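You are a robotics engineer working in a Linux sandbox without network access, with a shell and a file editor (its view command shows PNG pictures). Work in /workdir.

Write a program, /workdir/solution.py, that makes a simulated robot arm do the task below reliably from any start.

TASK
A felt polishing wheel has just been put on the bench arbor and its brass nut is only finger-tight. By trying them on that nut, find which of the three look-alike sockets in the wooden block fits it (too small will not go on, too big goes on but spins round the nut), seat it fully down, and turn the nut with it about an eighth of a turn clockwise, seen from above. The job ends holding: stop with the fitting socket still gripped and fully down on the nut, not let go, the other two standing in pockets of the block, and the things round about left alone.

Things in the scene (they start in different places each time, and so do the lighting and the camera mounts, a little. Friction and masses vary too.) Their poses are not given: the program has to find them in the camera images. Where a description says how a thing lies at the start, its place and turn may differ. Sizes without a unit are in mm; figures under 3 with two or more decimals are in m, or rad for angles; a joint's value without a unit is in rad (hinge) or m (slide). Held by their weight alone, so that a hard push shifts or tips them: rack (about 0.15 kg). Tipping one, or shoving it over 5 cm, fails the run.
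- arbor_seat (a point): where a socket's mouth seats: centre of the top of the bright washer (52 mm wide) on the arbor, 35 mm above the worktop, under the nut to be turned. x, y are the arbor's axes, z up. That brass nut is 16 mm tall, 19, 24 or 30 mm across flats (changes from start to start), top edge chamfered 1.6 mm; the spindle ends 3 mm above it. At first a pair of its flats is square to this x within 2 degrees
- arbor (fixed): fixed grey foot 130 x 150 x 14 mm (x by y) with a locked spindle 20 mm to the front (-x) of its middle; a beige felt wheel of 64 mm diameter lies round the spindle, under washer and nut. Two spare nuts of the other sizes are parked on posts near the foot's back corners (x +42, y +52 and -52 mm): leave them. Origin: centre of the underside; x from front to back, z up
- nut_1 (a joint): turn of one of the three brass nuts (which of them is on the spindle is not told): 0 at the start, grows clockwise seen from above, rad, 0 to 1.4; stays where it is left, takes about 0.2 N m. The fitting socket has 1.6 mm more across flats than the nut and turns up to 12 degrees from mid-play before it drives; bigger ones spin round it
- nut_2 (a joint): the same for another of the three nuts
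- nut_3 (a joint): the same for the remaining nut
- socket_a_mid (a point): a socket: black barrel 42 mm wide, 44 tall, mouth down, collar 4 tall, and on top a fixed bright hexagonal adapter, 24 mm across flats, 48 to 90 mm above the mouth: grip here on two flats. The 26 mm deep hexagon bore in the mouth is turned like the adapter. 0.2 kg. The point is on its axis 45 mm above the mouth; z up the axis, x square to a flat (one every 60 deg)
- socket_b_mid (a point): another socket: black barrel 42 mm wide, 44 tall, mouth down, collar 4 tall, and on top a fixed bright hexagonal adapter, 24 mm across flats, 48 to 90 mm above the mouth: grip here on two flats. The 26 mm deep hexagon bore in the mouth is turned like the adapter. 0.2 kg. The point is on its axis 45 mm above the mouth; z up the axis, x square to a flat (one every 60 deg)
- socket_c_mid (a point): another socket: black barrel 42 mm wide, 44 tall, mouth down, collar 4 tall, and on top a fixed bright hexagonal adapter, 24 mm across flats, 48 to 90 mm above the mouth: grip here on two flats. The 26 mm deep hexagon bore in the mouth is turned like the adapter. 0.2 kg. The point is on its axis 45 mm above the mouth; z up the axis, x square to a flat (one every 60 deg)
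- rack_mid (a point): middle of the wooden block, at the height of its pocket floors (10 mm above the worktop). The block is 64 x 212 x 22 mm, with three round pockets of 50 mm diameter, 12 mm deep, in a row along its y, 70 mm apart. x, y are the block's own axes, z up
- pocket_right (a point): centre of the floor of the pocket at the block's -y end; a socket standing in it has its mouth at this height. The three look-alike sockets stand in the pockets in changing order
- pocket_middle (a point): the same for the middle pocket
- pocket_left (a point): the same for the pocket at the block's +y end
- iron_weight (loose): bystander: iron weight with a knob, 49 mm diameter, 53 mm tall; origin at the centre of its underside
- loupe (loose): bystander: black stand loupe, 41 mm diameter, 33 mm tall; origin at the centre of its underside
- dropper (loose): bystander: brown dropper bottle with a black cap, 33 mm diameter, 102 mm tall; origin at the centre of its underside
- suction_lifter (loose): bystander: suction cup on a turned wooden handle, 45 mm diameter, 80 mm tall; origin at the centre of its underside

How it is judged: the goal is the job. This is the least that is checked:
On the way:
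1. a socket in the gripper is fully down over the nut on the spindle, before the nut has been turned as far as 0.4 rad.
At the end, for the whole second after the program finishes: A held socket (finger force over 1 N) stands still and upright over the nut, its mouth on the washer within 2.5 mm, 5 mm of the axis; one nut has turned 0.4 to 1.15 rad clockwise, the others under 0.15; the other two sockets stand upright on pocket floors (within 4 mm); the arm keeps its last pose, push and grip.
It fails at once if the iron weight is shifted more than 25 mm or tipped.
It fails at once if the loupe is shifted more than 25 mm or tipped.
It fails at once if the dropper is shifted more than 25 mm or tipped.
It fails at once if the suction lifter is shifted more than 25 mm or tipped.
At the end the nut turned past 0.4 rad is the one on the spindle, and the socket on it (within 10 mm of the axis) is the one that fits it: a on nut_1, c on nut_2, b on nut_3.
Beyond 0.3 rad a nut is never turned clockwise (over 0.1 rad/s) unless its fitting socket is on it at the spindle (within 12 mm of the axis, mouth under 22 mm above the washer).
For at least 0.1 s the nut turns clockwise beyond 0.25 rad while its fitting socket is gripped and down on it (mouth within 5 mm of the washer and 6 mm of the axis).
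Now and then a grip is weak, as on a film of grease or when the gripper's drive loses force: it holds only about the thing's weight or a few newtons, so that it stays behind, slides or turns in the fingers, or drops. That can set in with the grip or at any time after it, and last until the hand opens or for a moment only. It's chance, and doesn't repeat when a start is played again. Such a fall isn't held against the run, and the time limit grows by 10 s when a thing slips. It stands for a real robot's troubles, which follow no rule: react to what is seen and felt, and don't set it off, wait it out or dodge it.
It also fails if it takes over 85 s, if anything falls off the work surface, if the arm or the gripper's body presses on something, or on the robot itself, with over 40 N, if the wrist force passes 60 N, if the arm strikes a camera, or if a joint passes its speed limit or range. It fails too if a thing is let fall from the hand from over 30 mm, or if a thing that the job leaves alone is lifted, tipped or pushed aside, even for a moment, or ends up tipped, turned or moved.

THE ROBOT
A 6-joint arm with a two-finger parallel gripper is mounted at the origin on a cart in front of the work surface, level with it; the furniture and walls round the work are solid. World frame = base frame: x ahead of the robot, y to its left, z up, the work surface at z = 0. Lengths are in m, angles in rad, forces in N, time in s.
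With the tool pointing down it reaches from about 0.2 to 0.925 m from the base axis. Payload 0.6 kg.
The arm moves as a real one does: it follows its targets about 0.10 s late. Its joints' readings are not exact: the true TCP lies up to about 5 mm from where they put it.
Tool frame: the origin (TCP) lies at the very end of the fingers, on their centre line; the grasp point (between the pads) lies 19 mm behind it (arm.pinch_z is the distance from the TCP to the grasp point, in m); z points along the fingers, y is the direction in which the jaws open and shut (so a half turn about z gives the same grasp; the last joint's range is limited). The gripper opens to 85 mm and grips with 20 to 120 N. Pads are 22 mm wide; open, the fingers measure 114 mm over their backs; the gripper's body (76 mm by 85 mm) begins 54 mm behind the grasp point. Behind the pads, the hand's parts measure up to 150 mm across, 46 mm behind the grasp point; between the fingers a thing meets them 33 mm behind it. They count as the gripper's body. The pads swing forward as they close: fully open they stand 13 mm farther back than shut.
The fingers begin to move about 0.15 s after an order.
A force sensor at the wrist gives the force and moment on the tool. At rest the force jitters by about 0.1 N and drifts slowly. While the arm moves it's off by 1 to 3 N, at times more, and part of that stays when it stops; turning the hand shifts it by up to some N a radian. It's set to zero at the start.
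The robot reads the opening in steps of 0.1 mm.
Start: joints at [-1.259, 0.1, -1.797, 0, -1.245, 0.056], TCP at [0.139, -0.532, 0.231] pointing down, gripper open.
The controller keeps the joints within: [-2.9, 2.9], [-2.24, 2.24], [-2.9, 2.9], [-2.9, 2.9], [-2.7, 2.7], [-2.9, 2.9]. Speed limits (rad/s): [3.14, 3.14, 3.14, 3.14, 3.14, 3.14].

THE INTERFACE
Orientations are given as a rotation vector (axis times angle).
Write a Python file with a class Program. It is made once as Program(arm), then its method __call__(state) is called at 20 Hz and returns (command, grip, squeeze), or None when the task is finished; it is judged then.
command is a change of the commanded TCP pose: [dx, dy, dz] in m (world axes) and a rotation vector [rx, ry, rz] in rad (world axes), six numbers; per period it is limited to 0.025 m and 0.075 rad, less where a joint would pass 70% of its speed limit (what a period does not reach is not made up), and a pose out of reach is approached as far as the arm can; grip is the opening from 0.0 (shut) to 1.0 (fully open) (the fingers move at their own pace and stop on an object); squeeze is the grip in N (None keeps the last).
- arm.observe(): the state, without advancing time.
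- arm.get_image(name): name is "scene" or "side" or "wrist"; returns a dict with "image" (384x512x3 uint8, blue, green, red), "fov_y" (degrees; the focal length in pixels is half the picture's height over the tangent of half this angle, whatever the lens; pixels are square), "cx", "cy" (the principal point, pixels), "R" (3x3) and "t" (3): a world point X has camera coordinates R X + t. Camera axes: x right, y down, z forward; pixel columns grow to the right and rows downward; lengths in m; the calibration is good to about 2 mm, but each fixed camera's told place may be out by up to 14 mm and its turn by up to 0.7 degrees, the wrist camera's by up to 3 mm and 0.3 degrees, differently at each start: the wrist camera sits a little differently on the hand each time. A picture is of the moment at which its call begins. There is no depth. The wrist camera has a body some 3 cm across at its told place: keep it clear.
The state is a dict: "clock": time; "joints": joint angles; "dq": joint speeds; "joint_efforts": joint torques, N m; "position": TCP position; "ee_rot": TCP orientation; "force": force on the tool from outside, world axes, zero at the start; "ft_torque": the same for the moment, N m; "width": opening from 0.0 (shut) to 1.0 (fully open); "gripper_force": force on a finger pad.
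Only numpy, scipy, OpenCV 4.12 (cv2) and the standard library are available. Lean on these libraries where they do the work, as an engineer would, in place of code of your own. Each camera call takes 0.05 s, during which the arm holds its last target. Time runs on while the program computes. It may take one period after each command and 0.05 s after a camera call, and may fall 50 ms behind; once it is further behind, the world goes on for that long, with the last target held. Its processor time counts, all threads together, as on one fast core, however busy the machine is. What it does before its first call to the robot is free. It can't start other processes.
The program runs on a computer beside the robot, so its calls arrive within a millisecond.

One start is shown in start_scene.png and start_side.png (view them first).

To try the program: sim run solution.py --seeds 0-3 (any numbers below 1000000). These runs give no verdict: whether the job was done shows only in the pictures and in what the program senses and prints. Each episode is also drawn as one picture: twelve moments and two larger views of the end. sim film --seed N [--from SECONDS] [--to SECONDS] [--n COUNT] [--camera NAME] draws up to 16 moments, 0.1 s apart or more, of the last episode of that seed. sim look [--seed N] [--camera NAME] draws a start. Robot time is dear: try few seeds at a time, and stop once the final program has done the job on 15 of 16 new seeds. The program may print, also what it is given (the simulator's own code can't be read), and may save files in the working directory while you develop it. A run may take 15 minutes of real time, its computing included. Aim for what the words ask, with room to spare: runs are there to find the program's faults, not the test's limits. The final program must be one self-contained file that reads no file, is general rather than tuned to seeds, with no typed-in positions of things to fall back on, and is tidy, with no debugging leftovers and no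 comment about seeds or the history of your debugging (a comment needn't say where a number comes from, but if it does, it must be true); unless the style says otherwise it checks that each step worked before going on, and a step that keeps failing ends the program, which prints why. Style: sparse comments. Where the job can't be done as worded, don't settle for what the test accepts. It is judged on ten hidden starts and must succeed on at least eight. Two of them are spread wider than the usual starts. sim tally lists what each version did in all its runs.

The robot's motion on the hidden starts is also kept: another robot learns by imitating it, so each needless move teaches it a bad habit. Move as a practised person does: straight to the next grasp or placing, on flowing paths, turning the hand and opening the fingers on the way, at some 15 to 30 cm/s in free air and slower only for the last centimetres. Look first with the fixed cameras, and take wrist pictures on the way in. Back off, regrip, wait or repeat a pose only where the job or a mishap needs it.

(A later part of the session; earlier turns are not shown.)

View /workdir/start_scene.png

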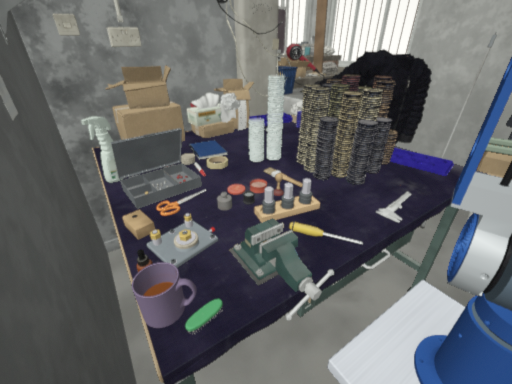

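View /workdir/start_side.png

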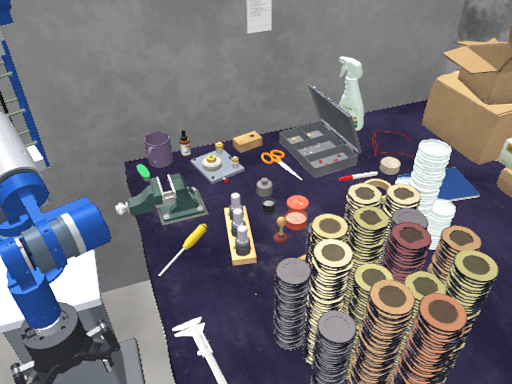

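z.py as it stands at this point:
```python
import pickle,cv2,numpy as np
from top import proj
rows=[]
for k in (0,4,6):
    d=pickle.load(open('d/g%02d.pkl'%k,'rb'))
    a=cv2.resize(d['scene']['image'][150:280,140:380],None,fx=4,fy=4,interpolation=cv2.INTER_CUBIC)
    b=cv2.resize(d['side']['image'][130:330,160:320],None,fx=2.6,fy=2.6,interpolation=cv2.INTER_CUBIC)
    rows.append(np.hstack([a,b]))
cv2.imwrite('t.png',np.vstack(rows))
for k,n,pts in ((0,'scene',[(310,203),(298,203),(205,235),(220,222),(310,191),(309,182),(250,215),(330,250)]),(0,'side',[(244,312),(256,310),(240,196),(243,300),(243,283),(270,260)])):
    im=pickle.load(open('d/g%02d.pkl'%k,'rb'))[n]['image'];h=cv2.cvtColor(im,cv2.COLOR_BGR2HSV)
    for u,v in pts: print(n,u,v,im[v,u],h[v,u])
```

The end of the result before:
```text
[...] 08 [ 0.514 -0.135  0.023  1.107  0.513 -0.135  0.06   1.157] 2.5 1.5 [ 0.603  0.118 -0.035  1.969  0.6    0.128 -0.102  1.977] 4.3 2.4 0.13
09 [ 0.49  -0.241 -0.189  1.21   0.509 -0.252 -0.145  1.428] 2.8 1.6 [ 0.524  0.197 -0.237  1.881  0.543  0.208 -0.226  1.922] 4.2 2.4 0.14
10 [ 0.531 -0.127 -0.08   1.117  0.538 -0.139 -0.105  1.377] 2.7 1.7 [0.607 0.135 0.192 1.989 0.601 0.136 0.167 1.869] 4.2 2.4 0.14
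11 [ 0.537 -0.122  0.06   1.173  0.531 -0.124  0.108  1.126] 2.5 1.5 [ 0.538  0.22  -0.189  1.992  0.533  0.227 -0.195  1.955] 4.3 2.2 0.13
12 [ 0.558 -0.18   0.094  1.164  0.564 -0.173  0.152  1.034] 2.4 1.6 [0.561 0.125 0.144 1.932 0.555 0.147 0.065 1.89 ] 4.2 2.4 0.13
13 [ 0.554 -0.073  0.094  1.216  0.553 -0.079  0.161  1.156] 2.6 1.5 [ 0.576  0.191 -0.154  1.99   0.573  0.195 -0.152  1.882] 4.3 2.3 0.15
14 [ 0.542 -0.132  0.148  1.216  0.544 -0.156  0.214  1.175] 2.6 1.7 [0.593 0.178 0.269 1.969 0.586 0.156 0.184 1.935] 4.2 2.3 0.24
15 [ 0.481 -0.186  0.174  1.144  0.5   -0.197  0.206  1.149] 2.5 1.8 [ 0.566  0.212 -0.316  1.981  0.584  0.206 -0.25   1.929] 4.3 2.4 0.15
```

```bash
cd /workdir; (sed '/^if __name__/,$d' co.py; cat <<'E'
import pickle,glob
from scipy.spatial.transform import Rotation as Rot
DOWN=np.diag([1.,-1,-1])
class Program:
    def __init__(s,arm):
        s.arm=arm; s.g=s.run(); s.log=[]; s.pics=[]; s.grip=1.0; s.v=np.zeros(3)
    def __call__(s,st):
        s.st=st; s.log.append(st)
        r=next(s.g,None)
        if r is None:
            pickle.dump((s.log,s.pics),open('/workdir/d/e%02d.pkl'%len(glob.glob('/workdir/d/e*.pkl')),'wb'))
        return r
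    def pic(s):
        st=s.arm.observe(); c=s.arm.get_image('wrist'); c['st']=st; s.pics.append(c)
    def go(s,p,yaw,T):
        n=int(T*20); p0=s.p.copy(); y0=s.yaw
        for i in range(1,n+1):
            u=i/n; u=u*u*(3-2*u)
            q=p0+(np.array(p)-p0)*u; y=y0+(yaw-y0)*u
            c=np.r_[q-s.p,0,0,y-s.yaw]; s.p=q; s.yaw=y; s.st['cmd']=np.r_[q,y]
            yield c,s.grip,None
    def run(s):
        cams=[s.arm.get_image(n) for n in('scene','side')]
        maps=[colour_maps(c['image']) for c in cams]
        r=locate(cams,maps,rack_pattern())[0].mean(0);a=locate(cams,maps,arbor_pattern())[0].mean(0)
        s.p=s.st['position'].copy(); R=Rot.from_rotvec(s.st['ee_rot']).as_matrix(); s.yaw=np.arctan2(R[1,0],R[0,0])
        L=r[:2]+rz(r[2])[:2,1]*.07
        s.grip=.6
        yield from s.go([.33,-.27,.23],0,1.6)
        yield from s.go([*L,.22],1.15,1.6); s.pic()
        yield from s.go([*L,.22],1.15,.4); s.pic()
        yield from s.go([*L,.17],1.15,.6); s.pic()
        yield from s.go([*L,.125],1.15,.6); s.pic()
        yield from s.go([*L,.125],1.15,.4); s.pic()
        s.grip=24/85
        yield from s.go([*a[:2],.18],1.15,1.5); s.pic()
        yield from s.go([*a[:2],.125],1.15,.8);
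        yield from s.go([*a[:2],.125],1.15,.4); s.pic()
        yield from s.go([*a[:2],.125],0.15,1.2); 
        yield from s.go([*a[:2],.125],0.15,.4); s.pic()
E
) > ex.py; sim run ex.py --seeds 0-1; cat > v.py <<'E'
import pickle,sys,cv2,numpy as np
log,pics=pickle.load(open(sys.argv[1],'rb'))[:2]
ims=[p['image'] for p in pics]
if len(sys.argv)>2: ims=[ims[int(i)] for i in sys.argv[2].split(',')]
while len(ims)%3: ims.append(ims[0]*0)
cv2.imwrite('t.png',np.vstack([np.hstack(ims[i:i+3]) for i in range(0,len(ims),3)]))
E
python3 v.py d/e00.pkl 1,2,4,5,6,7; cp t.png t2.png; python3 v.py d/e01.pkl 1,2,4,5,6,7
```

View /workdir/t2.png

View /workdir/t.png

```text
seed 0: ran (11.3 s)
  peaks (forces smoothed over 0.04 s; joint_speed as a share of its limit): {'wrist_N': 0.7, 'joint_speed': 0.37}
seed 1: ran (11.36 s, 0.06 s of it while the program computed)
  peaks (forces smoothed over 0.04 s; joint_speed as a share of its limit): {'wrist_N': 0.71, 'joint_speed': 0.37}
seed 0 drawn, picture: /workdir/pics/film_18_0.png
seed 1 drawn, picture: /workdir/pics/film_18_1.png
2 run
```

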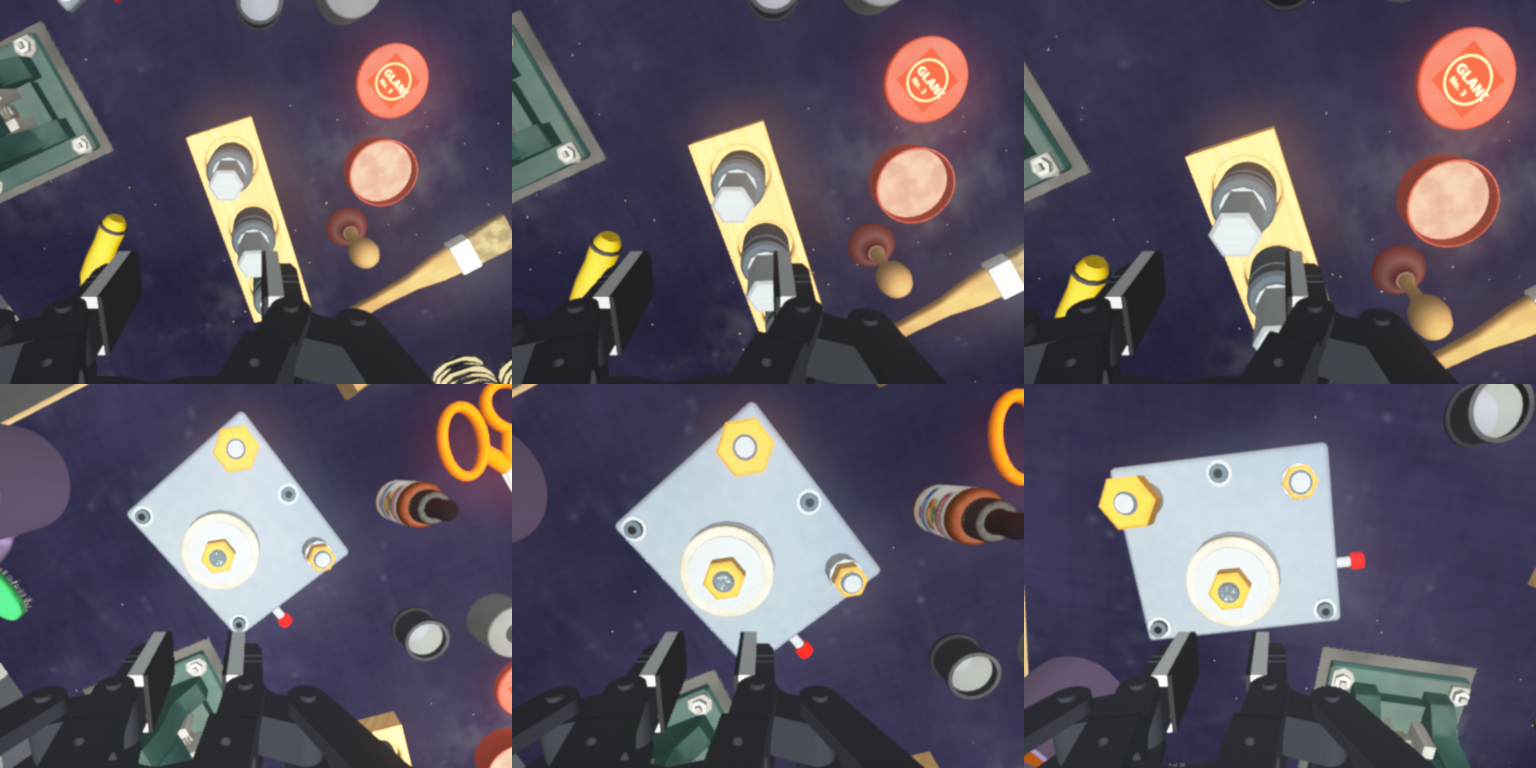

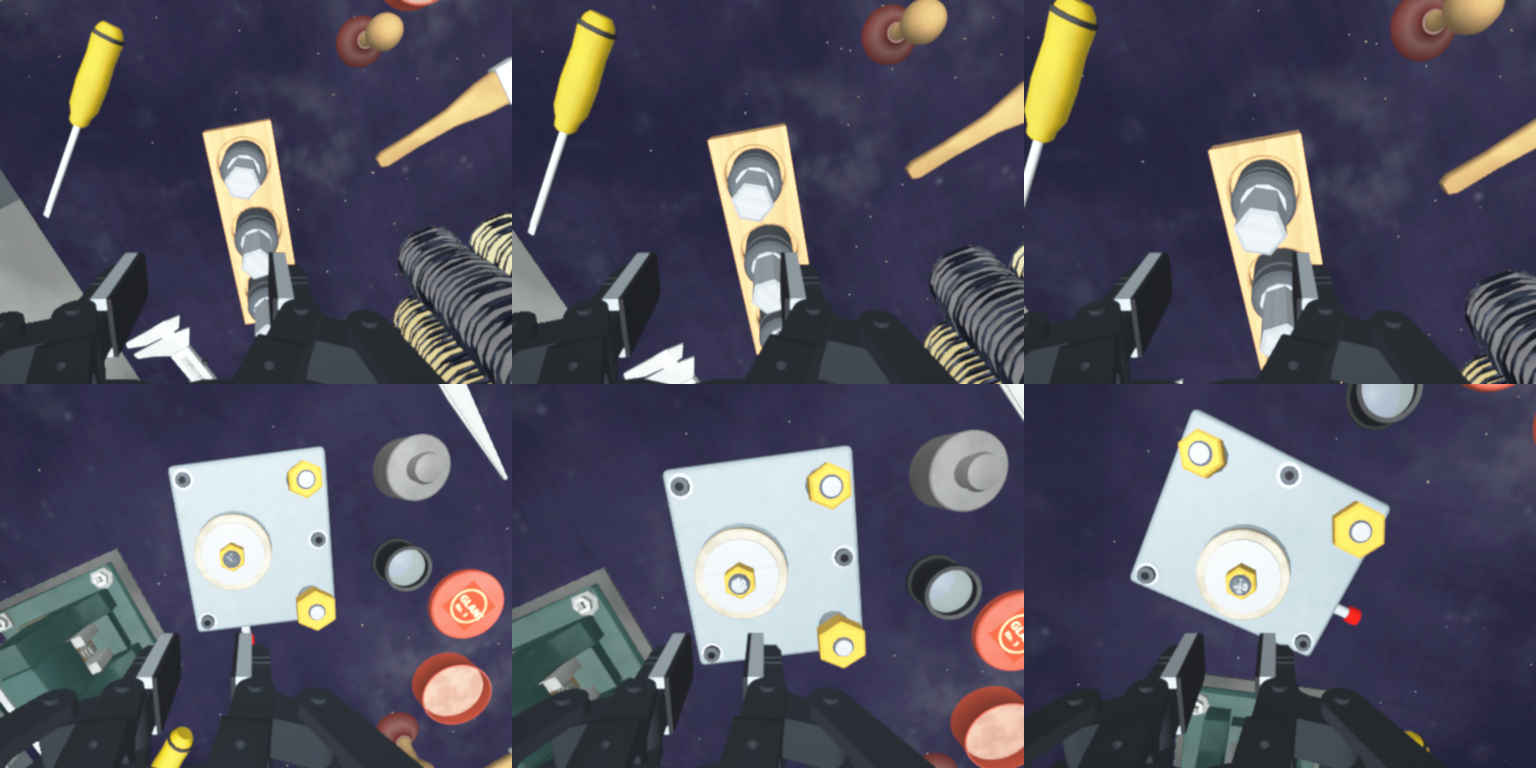

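```bash
cd /workdir; cat > z.py <<'E'
import pickle,cv2,numpy as np
from scipy.spatial.transform import Rotation as Rot
np.set_printoptions(precision=4,suppress=True,linewidth=200)
rows=[]
for k in (0,1):
    log,p=pickle.load(open('d/e%02d.pkl'%k,'rb'))
    z=lambda im,x,y:cv2.resize(im[y-65:y+65,x-65:x+65],None,fx=4,fy=4,interpolation=cv2.INTER_CUBIC)
    rows.append(np.hstack([z(p[2]['image'],235,200),z(p[4]['image'],230,210),z(p[6]['image'],220,190)]))
cv2.imwrite('t.png',np.vstack(rows))
for s in log[::4]:
    R=Rot.from_rotvec(s['ee_rot']).as_matrix()
    print('%.2f'%s['clock'],s['position'],s.get('cmd',np.zeros(4))[:3]-s['position'],R[:2,2],s['force'].round(2),s['ft_torque'].round(3),round(s['width']*85,1))
for c in p:
    R=Rot.from_rotvec(c['st']['ee_rot']).as_matrix()
    print(R.T@(-c['R'].T@c['t']-c['st']['position']),(c['R']@R).ravel())
E
python3 z.py
```

View /workdir/t.png

```text
0.00 [ 0.1392 -0.5321  0.231 ] [ 0.0005  0.0008 -0.    ] [-0.0001  0.0006] [0. 0. 0.] [-0.    -0.001  0.   ] 85.0
0.30 [ 0.1421 -0.5285  0.2312] [ 0.0096  0.0136 -0.0003] [0.     0.0001] [-1.09 -0.37  0.61] [-0.055  0.041  0.001] 79.5
0.50 [ 0.1583 -0.5057  0.231 ] [ 0.0177  0.0242 -0.0002] [-0.0001  0.0005] [-1.16 -0.11  0.65] [-0.029  0.039 -0.004] 52.0
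0.70 [ 0.1856 -0.4684  0.2311] [ 0.0225  0.031  -0.0005] [-0.      0.0002] [-3.46 -0.33  0.14] [-0.015  0.079  0.01 ] 51.0
0.90 [ 0.2194 -0.4225  0.2311] [ 0.0241  0.0338 -0.0006] [ 0.0005 -0.0008] [-4.06 -1.69 -0.62] [-0.009  0.09   0.014] 51.0
1.10 [ 0.2549 -0.3737  0.231 ] [ 0.0229  0.0321 -0.0007] [ 0.0008 -0.0009] [-3.5  -0.77 -0.59] [-0.018  0.13   0.014] 51.0
1.30 [ 0.2879 -0.3284  0.2309] [ 0.0187  0.0263 -0.0008] [ 0.001  -0.0009] [-6.57 -1.61 -0.56] [-0.034  0.153  0.034] 51.0
1.50 [ 0.3139 -0.2926  0.2308] [ 0.0114  0.0161 -0.0007] [ 0.0012 -0.0008] [-4.26 -0.35 -0.13] [-0.039  0.163  0.034] 51.0
1.70 [ 0.3283 -0.2726  0.2306] [ 0.0022  0.0029 -0.0006] [ 0.0009 -0.0005] [-5.02 -2.09 -0.21] [-0.06   0.161  0.048] 51.0
1.90 [ 0.3323 -0.2681  0.2301] [ 0.0092  0.0045 -0.0008] [-0.0002  0.0002] [-5.31 -2.95 -0.13] [-0.104  0.215  0.043] 51.0
2.10 [ 0.3472 -0.2604  0.2293] [ 0.0166  0.0092 -0.0012] [-0.0001  0.0001] [-6.15 -3.22  1.  ] [-0.122  0.22   0.057] 51.0
2.30 [ 0.3721 -0.2467  0.2279] [ 0.0212  0.0118 -0.0015] [-0.0002  0.0002] [-5.96 -2.47  1.12] [-0.134  0.21   0.057] 51.0
2.50 [ 0.403  -0.2297  0.2261] [ 0.0229  0.0128 -0.0016] [-0.0002  0.0002] [-6.73 -5.03 -0.63] [-0.17   0.203  0.059] 51.0
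2.70 [ 0.4356 -0.2116  0.2242] [ 0.0218  0.0122 -0.0015] [-0.0004  0.0002] [-5.78 -4.52 -1.46] [-0.209  0.19   0.072] 51.0
2.90 [ 0.466  -0.1948  0.2224] [ 0.0179  0.01   -0.0012] [-0.0005  0.0002] [-4.48 -7.77  0.6 ] [-0.227  0.168  0.074] 51.0
3.10 [ 0.4899 -0.1816  0.2209] [ 0.0112  0.0062 -0.0007] [-0.0006  0.0003] [-3.67 -5.86  0.6 ] [-0.243  0.151  0.085] 51.0
3.30 [ 0.5033 -0.1741  0.2201] [ 0.0021  0.0012 -0.0001] [-0.0007  0.0003] [-4.26 -7.95 -0.44] [-0.251  0.143  0.086] 51.0
3.55 [ 0.5051 -0.1731  0.2201] [ 0.0003  0.0001 -0.0001] [-0.0005  0.0002] [-4.81 -7.85 -0.02] [-0.272  0.169  0.085] 51.0
3.75 [ 0.5052 -0.1731  0.2202] [ 0.0002  0.0002 -0.0012] [-0.0002  0.0001] [-4.82 -7.68 -0.37] [-0.264  0.175  0.083] 51.0
4.00 [ 0.5065 -0.1734  0.2165] [-0.0011  0.0004 -0.0153] [ 0.0035 -0.0009] [-5.46 -7.16  0.47] [-0.257  0.157  0.077] 51.0
4.20 [ 0.5055 -0.173   0.1935] [-0.0001  0.0001 -0.0157] [ 0.0004 -0.0001] [-3.72 -8.75  0.89] [-0.263  0.155  0.083] 51.0
4.40 [ 0.5049 -0.1728  0.1728] [ 0.0005 -0.0001 -0.0037] [-0.0019  0.0006] [-5.44 -7.4  -0.53] [-0.265  0.162  0.087] 51.0
4.65 [ 0.5061 -0.1732  0.1664] [-0.0007  0.0002 -0.0133] [ 0.0022 -0.0006] [-4.05 -7.84  0.25] [-0.273  0.15   0.093] 51.0
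4.85 [ 0.5055 -0.173   0.1462] [-0.0001  0.     -0.0142] [ 0.0004 -0.0001] [-4.38 -8.79 -0.61] [-0.273  0.159  0.088] 51.0
5.05 [ 0.5049 -0.1728  0.1275] [ 0.0005 -0.0001 -0.0025] [-0.0017  0.0005] [-4.65 -8.13 -0.69] [-0.263  0.153  0.083] 51.0
5.30 [ 0.5052 -0.1729  0.1249] [ 0.0002 -0.      0.0001] [-0.0009  0.0003] [-4.63 -7.86 -0.15] [-0.272  0.164  0.087] 51.0
5.50 [ 0.5052 -0.1729  0.1249] [0.0004 0.001  0.0003] [-0.0008  0.0003] [-4.9  -7.97 -0.17] [-0.277  0.16   0.085] 51.0
5.75 [ 0.5069 -0.1676  0.1262] [0.0041 0.0169 0.0029] [ 0.0001 -0.0003] [-4.55 -9.18  0.17] [-0.31   0.169  0.083] 45.1
5.95 [ 0.5137 -0.1386  0.1313] [0.0079 0.0306 0.0055] [-0.0006 -0.0001] [-2.92 -8.35  0.98] [-0.298  0.174  0.084] 24.0
6.15 [ 0.5255 -0.091   0.1401] [0.0098 0.0385 0.0069] [-0.0004 -0.0002] [-5.55 -7.68  0.97] [-0.281  0.156  0.077] 24.0
6.35 [ 0.54   -0.0333  0.1516] [0.0102 0.0405 0.0064] [ 0.0015 -0.0002] [-5.66 -8.65  1.24] [-0.275  0.161  0.078] 24.0
6.55 [0.5547 0.0261 0.1626] [0.0093 0.0367 0.0055] [ 0.002 -0.   ] [-6.88 -9.65 -0.7 ] [-0.258  0.163  0.078] 24.0
6.75 [0.5676 0.0785 0.1722] [0.007  0.0269 0.0037] [0.002  0.0002] [-4.37 -8.19  0.24] [-0.244  0.155  0.09 ] 24.0
6.95 [0.5766 0.1153 0.1787] [0.0033 0.0114 0.0011] [0.0017 0.0002] [-4.92 -7.29  0.8 ] [-0.233  0.162  0.085] 24.0
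7.20 [0.5799 0.1277 0.18  ] [ 0.0002 -0.     -0.0051] [ 0.     -0.0002] [-4.82 -7.64 -0.03] [-0.265  0.163  0.088] 24.0
7.40 [0.5806 0.1277 0.1711] [-0.0005 -0.0001 -0.0135] [0.0016 0.0002] [-4.8  -7.42  1.38] [-0.279  0.166  0.083] 24.0
7.60 [0.58   0.1275 0.1511] [ 0.0001  0.0002 -0.0133] [-0.0003 -0.0003] [-4.57 -7.46 -0.69] [-0.268  0.148  0.082] 24.0
7.80 [0.5799 0.1274 0.1325] [ 0.0003  0.0003 -0.0069] [-0.001  -0.0005] [-4.3  -7.08 -0.1 ] [-0.278  0.162  0.083] 24.0
8.00 [0.5799 0.1274 0.1251] [ 0.0002  0.0002 -0.0001] [-0.001  -0.0005] [-4.86 -7.82 -0.13] [-0.267  0.159  0.086] 24.0
8.20 [0.5801 0.1275 0.1251] [ 0.      0.0001 -0.0001] [-0.0003 -0.0001] [-4.48 -7.78 -0.03] [-0.267  0.156  0.081] 24.0
8.45 [0.5801 0.1275 0.1251] [ 0.      0.0001 -0.0001] [-0.0003 -0.0001] [-4.95 -7.71  0.38] [-0.267  0.163  0.086] 24.0
8.65 [0.5801 0.1275 0.1251] [ 0.      0.0001 -0.0001] [-0.0003 -0.0001] [-4.96 -9.21 -0.9 ] [-0.251  0.172  0.083] 24.0
8.85 [0.5801 0.1275 0.1251] [ 0.      0.0001 -0.0001] [-0.0003 -0.0001] [-6.36 -6.16 -1.03] [-0.233  0.181  0.076] 24.0
9.05 [0.5801 0.1275 0.1251] [ 0.      0.0001 -0.0001] [-0.0003 -0.0001] [-6.76 -6.57  0.47] [-0.192  0.197  0.07 ] 24.0
9.25 [0.5801 0.1275 0.1251] [ 0.      0.0001 -0.0001] [-0.0003 -0.0001] [-5.64 -4.57  0.26] [-0.151  0.193  0.057] 24.0
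9.45 [0.5801 0.1275 0.1251] [ 0.      0.0001 -0.0001] [-0.0003 -0.0001] [-5.56 -3.5   0.68] [-0.128  0.203  0.052] 24.0
9.65 [0.5801 0.1275 0.1251] [ 0.      0.0001 -0.0001] [-0.0003 -0.0001] [-5.45 -3.84  0.27] [-0.122  0.197  0.049] 24.0
9.85 [0.5801 0.1275 0.1251] [ 0.      0.0001 -0.0001] [-0.0003 -0.0001] [-5.46 -3.49  0.26] [-0.122  0.183  0.049] 24.0
[ 0.0744  0.0198 -0.1438] [ 0.0004  1.      0.0002 -0.9572  0.0004 -0.2893 -0.2893 -0.0001  0.9572]
[ 0.0744  0.0198 -0.1438] [ 0.0004  1.      0.0002 -0.9572  0.0004 -0.2893 -0.2893 -0.0001  0.9572]
[ 0.0744  0.0198 -0.1438] [ 0.0004  1.      0.0002 -0.9572  0.0004 -0.2893 -0.2893 -0.0001  0.9572]
[ 0.0744  0.0198 -0.1438] [ 0.0004  1.      0.0002 -0.9572  0.0004 -0.2893 -0.2893 -0.0001  0.9572]
[ 0.0744  0.0198 -0.1438] [ 0.0004  1.      0.0002 -0.9572  0.0004 -0.2893 -0.2893 -0.0001  0.9572]
[ 0.0744  0.0198 -0.1438] [ 0.0004  1.      0.0002 -0.9572  0.0004 -0.2893 -0.2893 -0.0001  0.9572]
[ 0.0744  0.0198 -0.1438] [ 0.0004  1.      0.0002 -0.9572  0.0004 -0.2893 -0.2893 -0.0001  0.9572]
[ 0.0744  0.0198 -0.1438] [ 0.0004  1.      0.0002 -0.9572  0.0004 -0.2893 -0.2893 -0.0001  0.9572]
```

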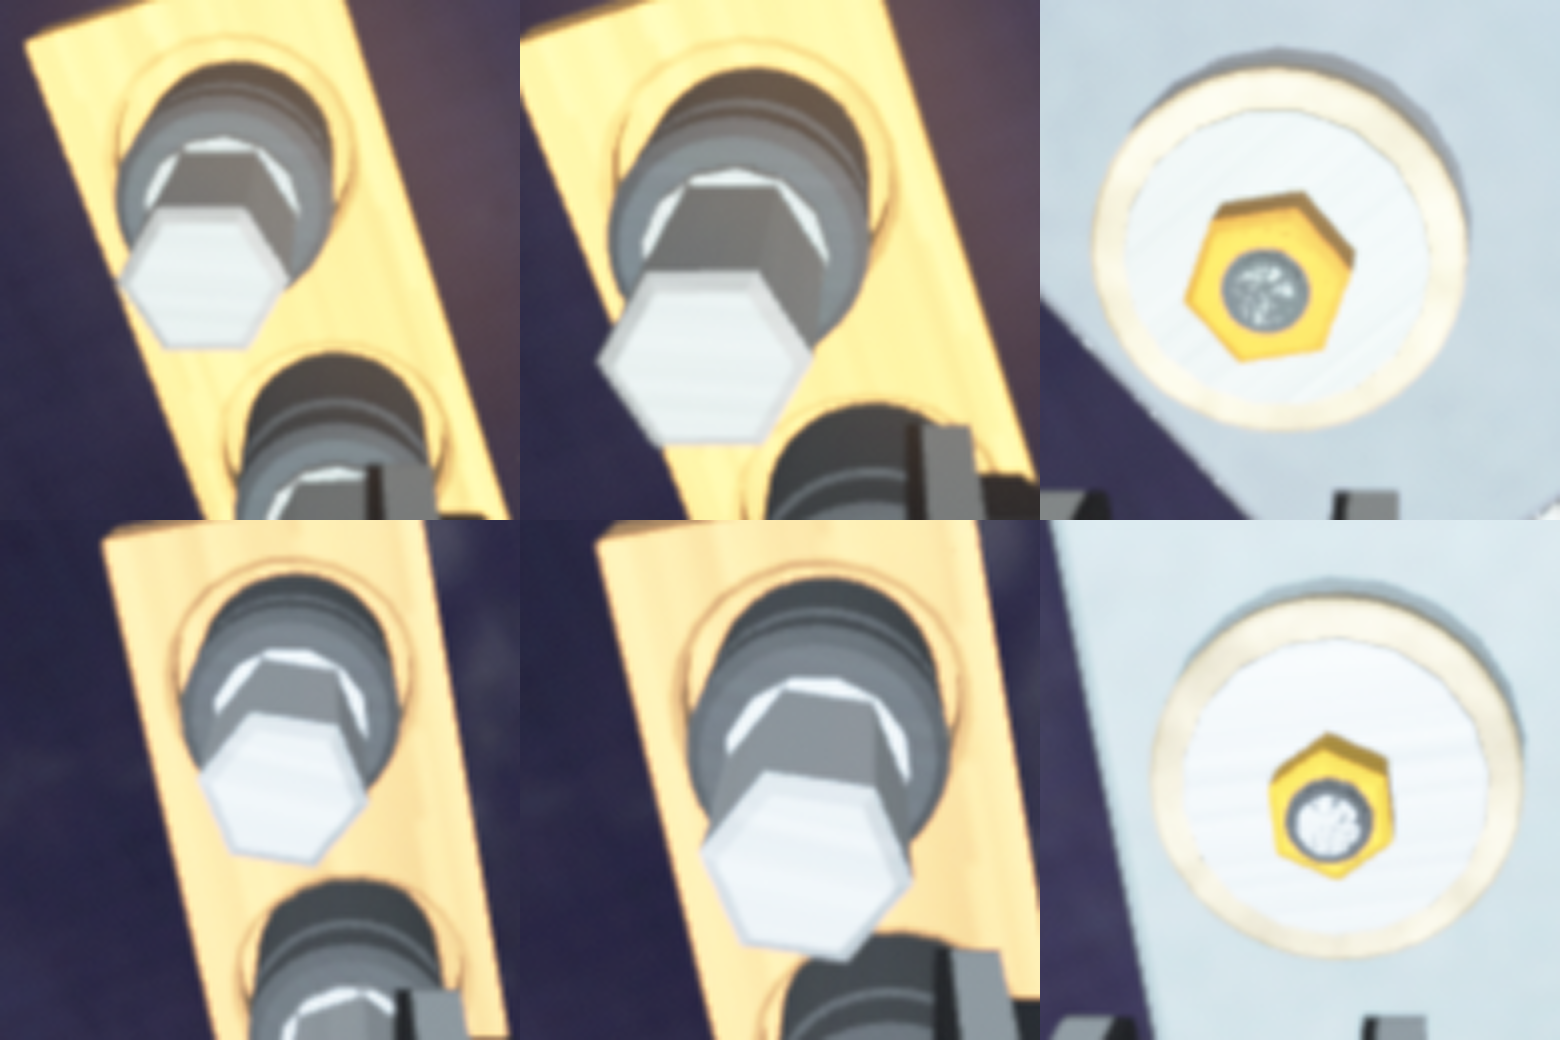

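```bash
cd /workdir; cat > vis.py <<'E'
import cv2
import numpy as np
from scipy import ndimage
from scipy.optimize import least_squares
from scipy.spatial.transform import Rotation

MM = 0.001
SIXTH = np.pi / 3
POCKET_YS = (0.070, 0.0, -0.070)
POCKET_FLOOR = 0.010
WASHER_TOP = 0.035
NUT_HEIGHT = 0.016
NUT_SIZES = (0.019, 0.024, 0.030)
BARREL_RADIUS = 0.021
SOCKET_HEIGHT = 0.090


def rz(angle):
    c, s = np.cos(angle), np.sin(angle)
    return np.array([[c, -s, 0], [s, c, 0], [0, 0, 1.0]])


def ramp(value, low, high):
    return np.clip((value - low) / (high - low), 0, 1)


def wrap_hex(angle):
    return (angle + SIXTH / 2) % SIXTH - SIXTH / 2


def place(points, pose):
    """Points of a thing standing at pose (x, y, z, yaw), in the outer frame."""
    return np.asarray(points) @ rz(pose[3]).T + pose[:3]


def ring(radius, z, angles):
    return np.stack([radius * np.cos(angles), radius * np.sin(angles), np.full(len(angles), z)], -1)


class View:
    """A picture with its camera model and colour maps."""

    def __init__(self, shot):
        self.R, self.t = np.asarray(shot["R"]), np.asarray(shot["t"])
        self.eye = -self.R.T @ self.t
        self.focal = 0.5 * shot["image"].shape[0] / np.tan(np.radians(shot["fov_y"]) / 2)
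        self.centre = np.array([shot["cx"], shot["cy"]])
        b, g, r = cv2.split(shot["image"].astype(np.float32))
        high, low = cv2.max(cv2.max(b, g), r) + 1, cv2.min(cv2.min(b, g), r)
        warm = ramp((g - b) / high, 0.07, 0.15) * ramp((r - g) / high, -0.05, 0.0) * ramp(high, 50, 80)
        pale = ramp(low, 65, 100)
        self.maps = {"warm": warm, "pale": pale, "grey": pale * (1 - warm),
                     "light": g / 255, "white": low / 255, "yellow": (r - b) / 255}
        self.clear = np.ones(g.shape, np.float32)

    def project(self, points):
        local = points @ self.R.T + self.t
        return self.focal * local[..., :2] / np.maximum(local[..., 2:], 0.01) + self.centre

    def hide(self, points):
        hull = cv2.convexHull(np.rint(self.project(points)).astype(np.int32))
        cv2.fillConvexPoly(self.clear, hull, 0)

    def sample(self, image, pixels):
        return cv2.remap(image, pixels.astype(np.float32), None, cv2.INTER_LINEAR)


# Patterns are lists of (colour map, height, weight, points), for searching over place and turn.

def rack_pattern():
    ys = np.linspace(-0.098, 0.098, 7)
    rim = [(x, y) for x in (-0.028, 0.028) for y in ys] + [(x, y) for x in (-0.015, 0.015) for y in (-0.102, 0.102)]
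    around = [(x, y) for x in (-0.044, 0.044) for y in ys] + [(x, y) for x in (-0.02, 0.02) for y in (-0.118, 0.118)]
    row = [(0, y) for y in POCKET_YS]
    return [("warm", 0.02, 1.0, rim), ("warm", 0.012, -0.7, around),
            ("warm", 0.035, -0.4, row), ("grey", 0.088, 0.5, row)]


def arbor_pattern():
    def frame(a, b):
        steps = [(s, t) for s in (-1, 1) for t in (-0.6, 0, 0.6)]
        return [(0.02 + s * a, t * b) for s, t in steps] + [(0.02 + t * a, s * b) for s, t in steps]
    return [("grey", 0.014, 1.0, frame(0.057, 0.067)), ("pale", 0.007, -0.7, frame(0.078, 0.088)),
            ("warm", 0.044, 0.5, [(0, 0)]), ("warm", 0.044, 0.5, [(0.062, -0.052), (0.062, 0.052)])]


def hexagon_pattern(colour, z, across):
    return [(colour, z, side, hexagon(across - side * 0.004, 0, 3)[0][:, :2]) for side in (1, -1)]


def match(view, pattern, centre, span, cell, yaws):
    """Score of the pattern at each yaw and each grid place within span of the centre."""
    margin = int(max(np.linalg.norm(part[3], axis=1).max() for part in pattern) / cell) + 2
    half = np.rint(np.broadcast_to(span, 2) / cell).astype(int)
    nx, ny = 2 * half + 1
    axes = [c + cell * np.arange(-h - margin, h + margin + 1) for c, h in zip(centre, half)]
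    grid = np.stack(np.meshgrid(*axes, [0.0], indexing="ij"), -1)[:, :, 0]
    score = np.zeros((len(yaws), nx, ny), np.float32)
    for colour, z, weight, points in pattern:
        pixels = view.project(grid + [0, 0, z])
        plane = (view.sample(view.maps[colour], pixels) - 0.5) * view.sample(view.clear, pixels)
        plane *= weight / len(points)
        for k, yaw in enumerate(yaws):
            for i, j in np.rint(np.array(points) @ rz(yaw)[:2, :2].T / cell).astype(int) + margin:
                score[k] += plane[i:i + nx, j:j + ny]
    return score


def peak_pose(score, index, centre, cell, yaws):
    k, i, j = index
    offset = cell * (np.array([i, j]) - (np.array(score.shape[1:]) - 1) / 2)
    return np.r_[centre[:2] + offset, 0.0, np.interp(k, np.arange(len(yaws)), yaws)]


def plateau(score, depth):
    return np.array(ndimage.center_of_mass(np.maximum(score - score.max() + depth, 0)))


def search(view, pattern, guess, span, cell, turns):
    yaws = guess[3] + np.asarray(turns)
    pattern = [(colour, z + guess[2], weight, points) for colour, z, weight, points in pattern]
    score = match(view, pattern, guess[:2], span, cell, yaws)
    pose = peak_pose(score, plateau(score, 0.04 * abs(score.max()) + 1e-6), guess, cell, yaws)
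    pose[2] = guess[2]
    return pose, score.max()


def survey(views, pattern):
    """Rough pose of a pattern anywhere in front of the robot, agreed between the fixed cameras."""
    centre, cell, yaws = np.array([0.55, 0.0]), 0.005, np.radians(np.arange(-60, 61, 6))
    scores = [match(view, pattern, centre, (0.26, 0.5), cell, yaws) for view in views]
    total = sum(ndimage.maximum_filter(s, (3, 7, 7)) + 0.1 * s for s in scores)
    peak = np.unravel_index(total.argmax(), total.shape)
    box = tuple(slice(max(p - n, 0), p + n + 1) for p, n in zip(peak, (2, 4, 4)))
    index = np.mean([plateau(s[box], 0.15) for s in scores], 0) + [b.start for b in box]
    return peak_pose(total, index, centre, cell, yaws), total.max()


# Outlines are lists of (colour map, sign, points, tangents) running anticlockwise seen from above;
# the sign is +1 where the map is higher inside.

def polygon(corners, count, trim=0.15):
    sides = np.roll(corners, -1, 0) - corners
    steps = np.linspace(trim, 1 - trim, count)[None, :, None]
    points = (corners[:, None] + steps * sides[:, None]).reshape(-1, 3)
    return points, np.repeat(sides / np.linalg.norm(sides, axis=1, keepdims=True), count, 0)


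def hexagon(across, z, count, turn=0.0):
    return polygon(ring(across / np.sqrt(3), z, turn + SIXTH * (np.arange(6) + 0.5)), count, 0.2)


def rectangle(x0, x1, half_y, z, count):
    return polygon(np.array([[x0, -half_y, z], [x1, -half_y, z], [x1, half_y, z], [x0, half_y, z]]), count, 0.08)


def facing(points, tangents, eye):
    return np.cross(tangents, [0, 0, 1.0])[:, None] @ (eye - points)[:, :, None] > 0


def rack_outline(eye):
    return [("light", 1, *rectangle(-0.032, 0.032, 0.106, 0.022, 20))]


def adapter_outline(eye):
    return [("white", 1, *hexagon(0.024, SOCKET_HEIGHT - 0.0012, 6))]


def foot_outline(eye):
    return [("light", 1, *rectangle(-0.045, 0.085, 0.075, 0.014, 20))]


def nut_outline(eye, across):
    points, tangents = hexagon(across, WASHER_TOP, 6)
    points[~facing(points, tangents, eye).ravel(), 2] += NUT_HEIGHT - 0.0016
    return [("yellow", 1, points, tangents)]


def find_edges(view, outline, pose, reach):
    """For each outline point, the strongest step of the right sign within reach pixels across it."""
    offsets = np.arange(-reach - 1.5, reach + 1.6, 0.5)
    found = []
    for colour, sign, points, tangents in outline:
        pixels = view.project(place(points, pose))
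        along = view.project(place(points + MM * tangents, pose)) - pixels
        normals = along[:, ::-1] * [-1, 1] / np.linalg.norm(along, axis=1, keepdims=True)
        rays = pixels[:, None] + offsets[None, :, None] * normals[:, None]
        profile = view.sample(view.maps[colour], rays)
        step = sign * (profile[:, :-4] - profile[:, 4:])
        rows, best = np.arange(len(step)), step[:, 1:-1].argmax(1) + 1
        a, b, c = (step[rows, best + k] for k in (-1, 0, 1))
        shift = offsets[best + 2] + 0.25 * (a - c) / np.minimum(a - 2 * b + c, -1e-6)
        seen = view.sample(view.clear, rays).min(1) > 0.99
        good = seen & (b > 0.04) & (b >= a) & (b >= c)
        found.append((points[good], (pixels + shift[:, None] * normals)[good], normals[good], np.ones(seen.sum())))
    return [np.concatenate(column) for column in zip(*found)]


def fit(view, outline_of, guess, slack, reaches=(6, 3, 2)):
    """Fit a pose to the picture's edges. Returns it, the count of matching points and their share."""
    pose, slack = np.array(guess, float), np.asarray(slack)
    for reach in reaches:
        outline = outline_of((view.eye - pose[:3]) @ rz(pose[3]))
        points, pixels, normals, seen = find_edges(view, outline, pose, reach)
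        if len(points) < 8:
            return np.array(guess, float), 0, 0.0

        def misfit(change):
            gap = view.project(place(points, guess + change * slack)) - pixels
            return np.r_[(gap * normals).sum(1), 0.5 * change]
        result = least_squares(misfit, (pose - guess) / slack, loss="cauchy", f_scale=0.25 * reach, max_nfev=8)
        pose = guess + result.x * slack
    view.last = (pixels, result.fun[:len(points)])
    count = int((np.abs(result.fun[:len(points)]) < 0.8).sum())
    return pose, count, count / len(seen)
E
cat > t1.py <<'E'
from vis import *
import pickle,time,glob
np.set_printoptions(precision=2,suppress=True,linewidth=200)
U=np.array([1e3,1e3,1e3,57.3])
def mk(c):
    v=View(c); st=c['st']; R=Rotation.from_rotvec(st['ee_rot']).as_matrix(); w=st['width']*.085/2
    box=lambda x,y,z:np.array([[a,b,d] for a in x for b in y for d in z])@R.T+st['position']
    for s in(1,-1):
        v.hide(box((-.014,.014),(s*(w-.003),s*(w+.016)),(-.05,.002)))
        v.hide(box((-.02,.02),(s*(w-.003),s*.075),(-.08,-.035)))
    return v
out=[]
for k,g in((0,1),(1,0)):
    log,p=pickle.load(open('d/e%02d.pkl'%k,'rb')); d=pickle.load(open('d/g%02d.pkl'%g,'rb'))
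    t=time.time();vs=[View(d['scene']),View(d['side'])]
    r0,s1=survey(vs,rack_pattern());a0,s2=survey(vs,arbor_pattern());print(r0*U,s1,a0*U,s2,time.time()-t)
    for i,c in enumerate(p):
        t=time.time();v=mk(c);im=c['image'].copy();im[v.clear<.5,2]+=60
        def dr():
            for q,e in zip(*v.last): im[int(q[1]+.5),int(q[0]+.5)]=(0,160,0) if abs(e)<.8 else (0,0,255)
            return 'rms %.2f'%np.median(abs(v.last[1]))
        if i<5:
            r,s=search(v,rack_pattern(),r0,.03,.002,np.radians(np.arange(-8,9,2)))
            r2,n,sh=fit(v,rack_outline,r,[.01,.01,.004,.1],(8,4,2));print('rack',r*U,'%.2f'%s,r2*U,n,'%.2f'%sh,dr())
            g=np.r_[place([0,.07,.01],r2),0]
            h,s=search(v,hexagon_pattern('white',.089,.024),g,.007,.0007,np.radians(np.arange(-30,30,5)))
            h2,n,sh=fit(v,adapter_outline,h,[.005,.005,.01,.2],(3,2));print('   hex',g*U,h*U,'%.2f'%s,h2*U,n,'%.2f'%sh,dr(),'%.3f'%(time.time()-t))
        else:
            r,s=search(v,arbor_pattern(),a0,.03,.002,np.radians(np.arange(-8,9,2)))
            r2,n,sh=fit(v,foot_outline,r,[.01,.01,.004,.1],(8,4,2));print('arb',r*U,'%.2f'%s,r2*U,n,'%.2f'%sh,dr())
            for a in NUT_SIZES:
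                h2,n,sh=fit(v,lambda e:nut_outline(e,a),r2,[.002,.002,.0001,.2],(3,2))
                print('   nut',a,h2*U,n,'%.2f'%sh,dr() if sh>.7 else '','%.3f'%(time.time()-t))
        if i in(1,4,6):out.append(im)
cv2.imwrite('t.png',np.vstack([np.hstack(out[:3]),np.hstack(out[3:])]))
E
python3 t1.py
```

View /workdir/t.png

```text
[ 572.16 -184.82    0.    -15.15] 2.320673 [557.3  214.86   0.     1.73] 2.8498006 0.19738292694091797
rack [ 569.5  -154.82    0.     -8.79] 0.57 [ 573.46 -148.22    3.2    -6.54] 21 0.55 rms 0.07
   hex [581.43 -78.68  13.2    0.  ] [576.55 -77.22  13.2    2.93] 0.26 [576.73 -79.35   8.67  -0.69] 14 0.58 rms 0.39 0.056
rack [ 570.73 -155.05    0.     -7.67] 0.57 [ 573.43 -148.87    3.27   -6.51] 22 0.56 rms 0.06
   hex [581.37 -79.32  13.27   0.  ] [577.01 -77.89  13.27  -8.45] 0.30 [578.52 -77.62  13.73   4.65] 13 0.52 rms 0.27 0.052
rack [ 568.16 -161.87    0.     -7.15] 0.45 [ 572.97 -153.85    2.7    -6.43] 15 0.43 rms 0.14
   hex [580.81 -84.29  12.7    0.  ] [581.43 -79.2   12.7  -10.82] 0.29 [581.22 -79.52  11.9    1.61] 17 0.77 rms 0.36 0.056
Traceback (most recent call last):
  File "/workdir/t1.py", line 24, in <module>
    r2,n,sh=fit(v,rack_outline,r,[.01,.01,.004,.1],(8,4,2));print('rack',r*U,'%.2f'%s,r2*U,n,'%.2f'%sh,dr())
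                                                                                                       ~~^^
  File "/workdir/t1.py", line 20, in dr
    for q,e in zip(*v.last): im[int(q[1]+.5),int(q[0]+.5)]=(0,160,0) if abs(e)<.8 else (0,0,255)
                    ^^^^^^
AttributeError: 'View' object has no attribute 'last'
```

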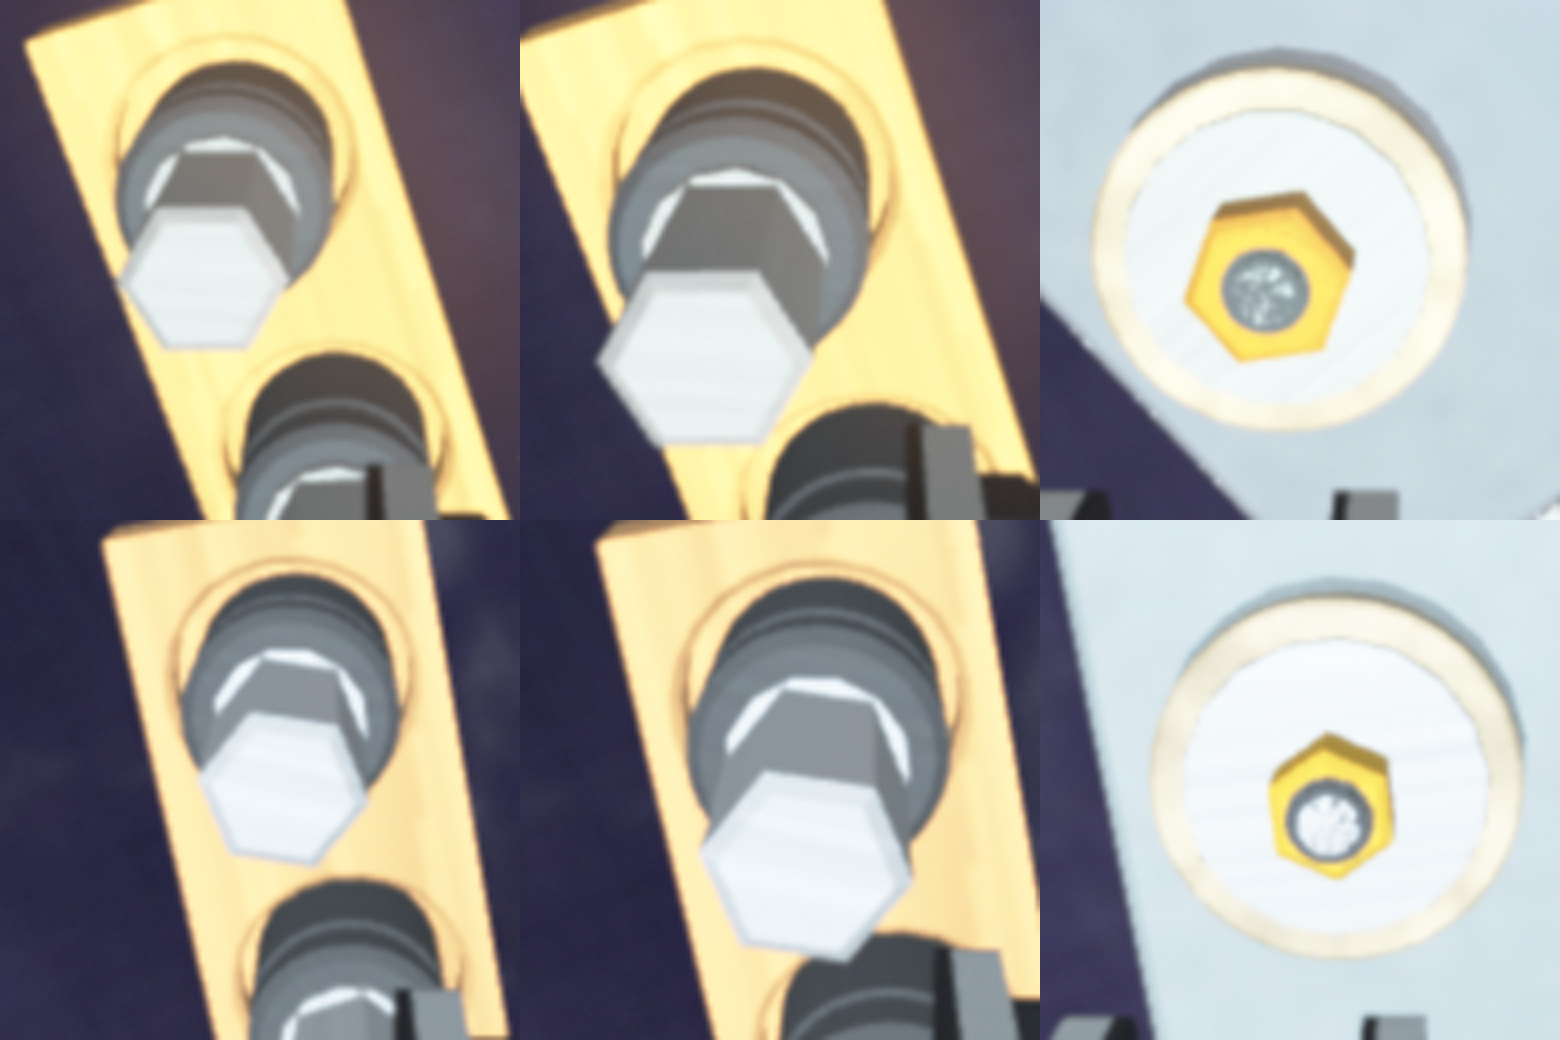

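```bash
cd /workdir; python3 - <<'E'
import pickle,glob,numpy as np
for f in sorted(glob.glob('d/g*.pkl'))[:5]:
    c=pickle.load(open(f,'rb'))['scene'];print(f,-c['R'].T@c['t'])
for k in(0,1): print(pickle.load(open('d/e%02d.pkl'%k,'rb'))[1][2]['st']['position'])
E
sed -i 's/    view.last = .*//; s/        pose = guess + result.x \* slack/&\n        view.last = (pixels, result.fun[:len(points)])/' vis.py
sed -i 's/for k,g in((0,1),(1,0))/for k,g in((0,int(__import__("sys").argv[1])),(1,0))/' t1.py; python3 t1.py 3
```

```text
d/g00.pkl [0.02962081 0.37920119 0.49262955]
d/g01.pkl [0.03454833 0.39882993 0.4981331 ]
d/g02.pkl [0.04925283 0.39992281 0.487637  ]
d/g03.pkl [0.03965728 0.4078674  0.51619743]
d/g04.pkl [0.02239228 0.38534706 0.49328997]
[ 0.58975053 -0.01572441  0.17275455]
[ 0.50487392 -0.17280657  0.17280738]
[550.64 -94.1    0.     0.48] 2.237204 [528.82 221.14   0.    18.24] 2.6892366 0.23465418815612793
rack [578.96 -83.12   0.    -6.58] 0.91 [581.21 -80.52   3.48  -6.44] 52 1.00 rms 0.07
   hex [589.06 -10.96  13.48   0.  ] [589.95 -12.37  13.48   1.46] 0.28 [588.65 -13.45   5.95   6.67] 35 0.97 rms 0.06 0.058
rack [578.87 -83.81   0.    -6.46] 0.91 [581.29 -80.4    3.77  -6.43] 51 1.00 rms 0.05
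   hex [589.13 -10.84  13.77   0.  ] [590.02 -12.32  13.77  -3.07] 0.28 [588.45 -13.79   4.77   6.64] 36 1.00 rms 0.11 0.055
rack [578.95 -80.87   0.    -6.48] 0.83 [581.18 -80.59   2.66  -6.43] 47 0.96 rms 0.05
   hex [589.02 -11.03  12.66   0.  ] [589.09 -12.11  12.66   0.  ] 0.36 [588.77 -13.26   7.41   7.35] 31 0.86 rms 0.13 0.053
rack [579.22 -78.77   0.    -6.32] 0.70 [581.06 -80.76   1.9   -6.47] 39 0.83 rms 0.05
   hex [588.94 -11.2   11.9    0.  ] [590.02 -12.69  11.9    0.39] 0.43 [588.92 -12.88   8.69   6.05] 36 1.00 rms 0.16 0.051
rack [579.56 -77.79   0.    -6.08] 0.70 [581.12 -80.75   1.86  -6.41] 39 0.83 rms 0.07
   hex [588.94 -11.19  11.86   0.  ] [590.07 -12.82  11.86   6.61] 0.44 [588.92 -12.86   8.73   6.44] 36 1.00 rms 0.12 0.047
arb [544.49 246.09   0.    13.65] 1.21 [536.32 249.87  -6.46  15.27] 70 0.97 rms 0.05
   nut 0.019 [537.09 250.58  -6.46  14.07] 12 0.33  0.045
   nut 0.024 [535.75 249.31  -6.47  16.63] 24 0.67  0.056
   nut 0.03 [538.46 251.96  -6.46  14.31] 12 0.33  0.065
arb [542.83 244.94   0.    12.79] 1.17 [536.3  249.84  -5.93  15.26] 68 0.96 rms 0.07
   nut 0.019 [537.48 251.    -5.93  14.84] 12 0.33  0.045
   nut 0.024 [535.59 249.07  -5.95  14.93] 36 1.00 rms 0.21 0.056
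   nut 0.03 [536.3  249.84  -5.93  15.26] 0 0.00  0.056
arb [546.82 250.34   0.    14.24] 1.22 [538.3  252.63  -5.91  15.23] 61 0.90 rms 0.05
   nut 0.019 [539.66 252.25  -5.91  13.92] 12 0.33  0.044
   nut 0.024 [537.08 252.94  -5.93  14.64] 36 1.00 rms 0.19 0.056
   nut 0.03 [540.7  252.06  -5.91  15.48] 12 0.33  0.065
[ 486.92 -242.3     0.    -13.79] 2.3659546 [580.55 127.57   0.   -15.45] 2.8217683 0.19214534759521484
rack [ 495.86 -243.24    0.    -13.73] 0.93 [ 498.36 -241.49    1.51  -13.75] 54 1.00 rms 0.12
   hex [ 514.99 -173.5    11.51    0.  ] [ 516.19 -173.12   11.51   -7.99] 0.29 [ 516.46 -173.29   11.34   -3.35] 36 1.00 rms 0.08 0.037
rack [ 497.04 -242.67    0.    -14.95] 0.94 [ 498.39 -241.54    1.5   -13.73] 54 0.98 rms 0.10
   hex [ 515.01 -173.54   11.5     0.  ] [ 516.23 -173.07   11.5    -7.  ] 0.29 [ 516.47 -173.31   11.21   -3.33] 36 1.00 rms 0.06 0.037
rack [ 496.96 -244.02    0.    -13.84] 0.89 [ 498.5  -241.93    2.1   -13.7 ] 48 0.92 rms 0.06
   hex [ 515.08 -173.93   12.1     0.  ] [ 516.7  -172.78   12.1    -2.39] 0.28 [ 516.58 -173.33   10.78   -3.26] 36 1.00 rms 0.06 0.038
rack [ 495.73 -242.93    0.    -14.66] 0.81 [ 498.48 -242.14    1.06  -13.68] 45 0.98 rms 0.05
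   hex [ 515.03 -174.13   11.06    0.  ] [ 516.66 -173.03   11.06    0.05] 0.35 [ 516.61 -173.46   10.19   -3.1 ] 34 1.00 rms 0.13 0.040
rack [ 496.1  -241.14    0.    -14.66] 0.81 [ 498.51 -242.15    1.23  -13.68] 45 0.98 rms 0.05
   hex [ 515.06 -174.13   11.23    0.  ] [ 516.51 -172.98   11.23    0.94] 0.36 [ 516.6  -173.48   10.1    -2.86] 33 1.00 rms 0.12 0.053
arb [580.55 139.57   0.   -17.45] 1.25 [583.98 131.63  -5.52 -16.78] 67 0.94 rms 0.06
   nut 0.019 [583.61 130.62  -5.53 -13.78] 36 1.00 rms 0.24 0.052
   nut 0.024 [584.77 133.78  -5.52 -18.9 ] 10 0.28  0.065
   nut 0.03 [583.98 131.63  -5.52 -16.78] 0 0.00  0.066
arb [580.48 138.35   0.   -17.38] 1.18 [584.13 131.5   -5.27 -16.77] 56 0.97 rms 0.11
   nut 0.019 [583.53 130.38  -5.29 -14.77] 35 0.97 rms 0.28 0.057
   nut 0.024 [584.63 133.39  -5.27 -18.28] 11 0.31  0.069
   nut 0.03 [584.13 131.5   -5.27 -16.77] 0 0.00  0.070
arb [587.18 129.54   0.   -13.62] 1.20 [583.9  132.87  -5.17 -16.82] 65 0.93 rms 0.06
   nut 0.019 [582.69 133.05  -5.18 -14.09] 35 0.97 rms 0.33 0.044
   nut 0.024 [585.97 133.5   -5.17 -18.85] 12 0.33  0.052
   nut 0.03 [583.9  132.87  -5.17 -16.82] 0 0.00  0.053
```

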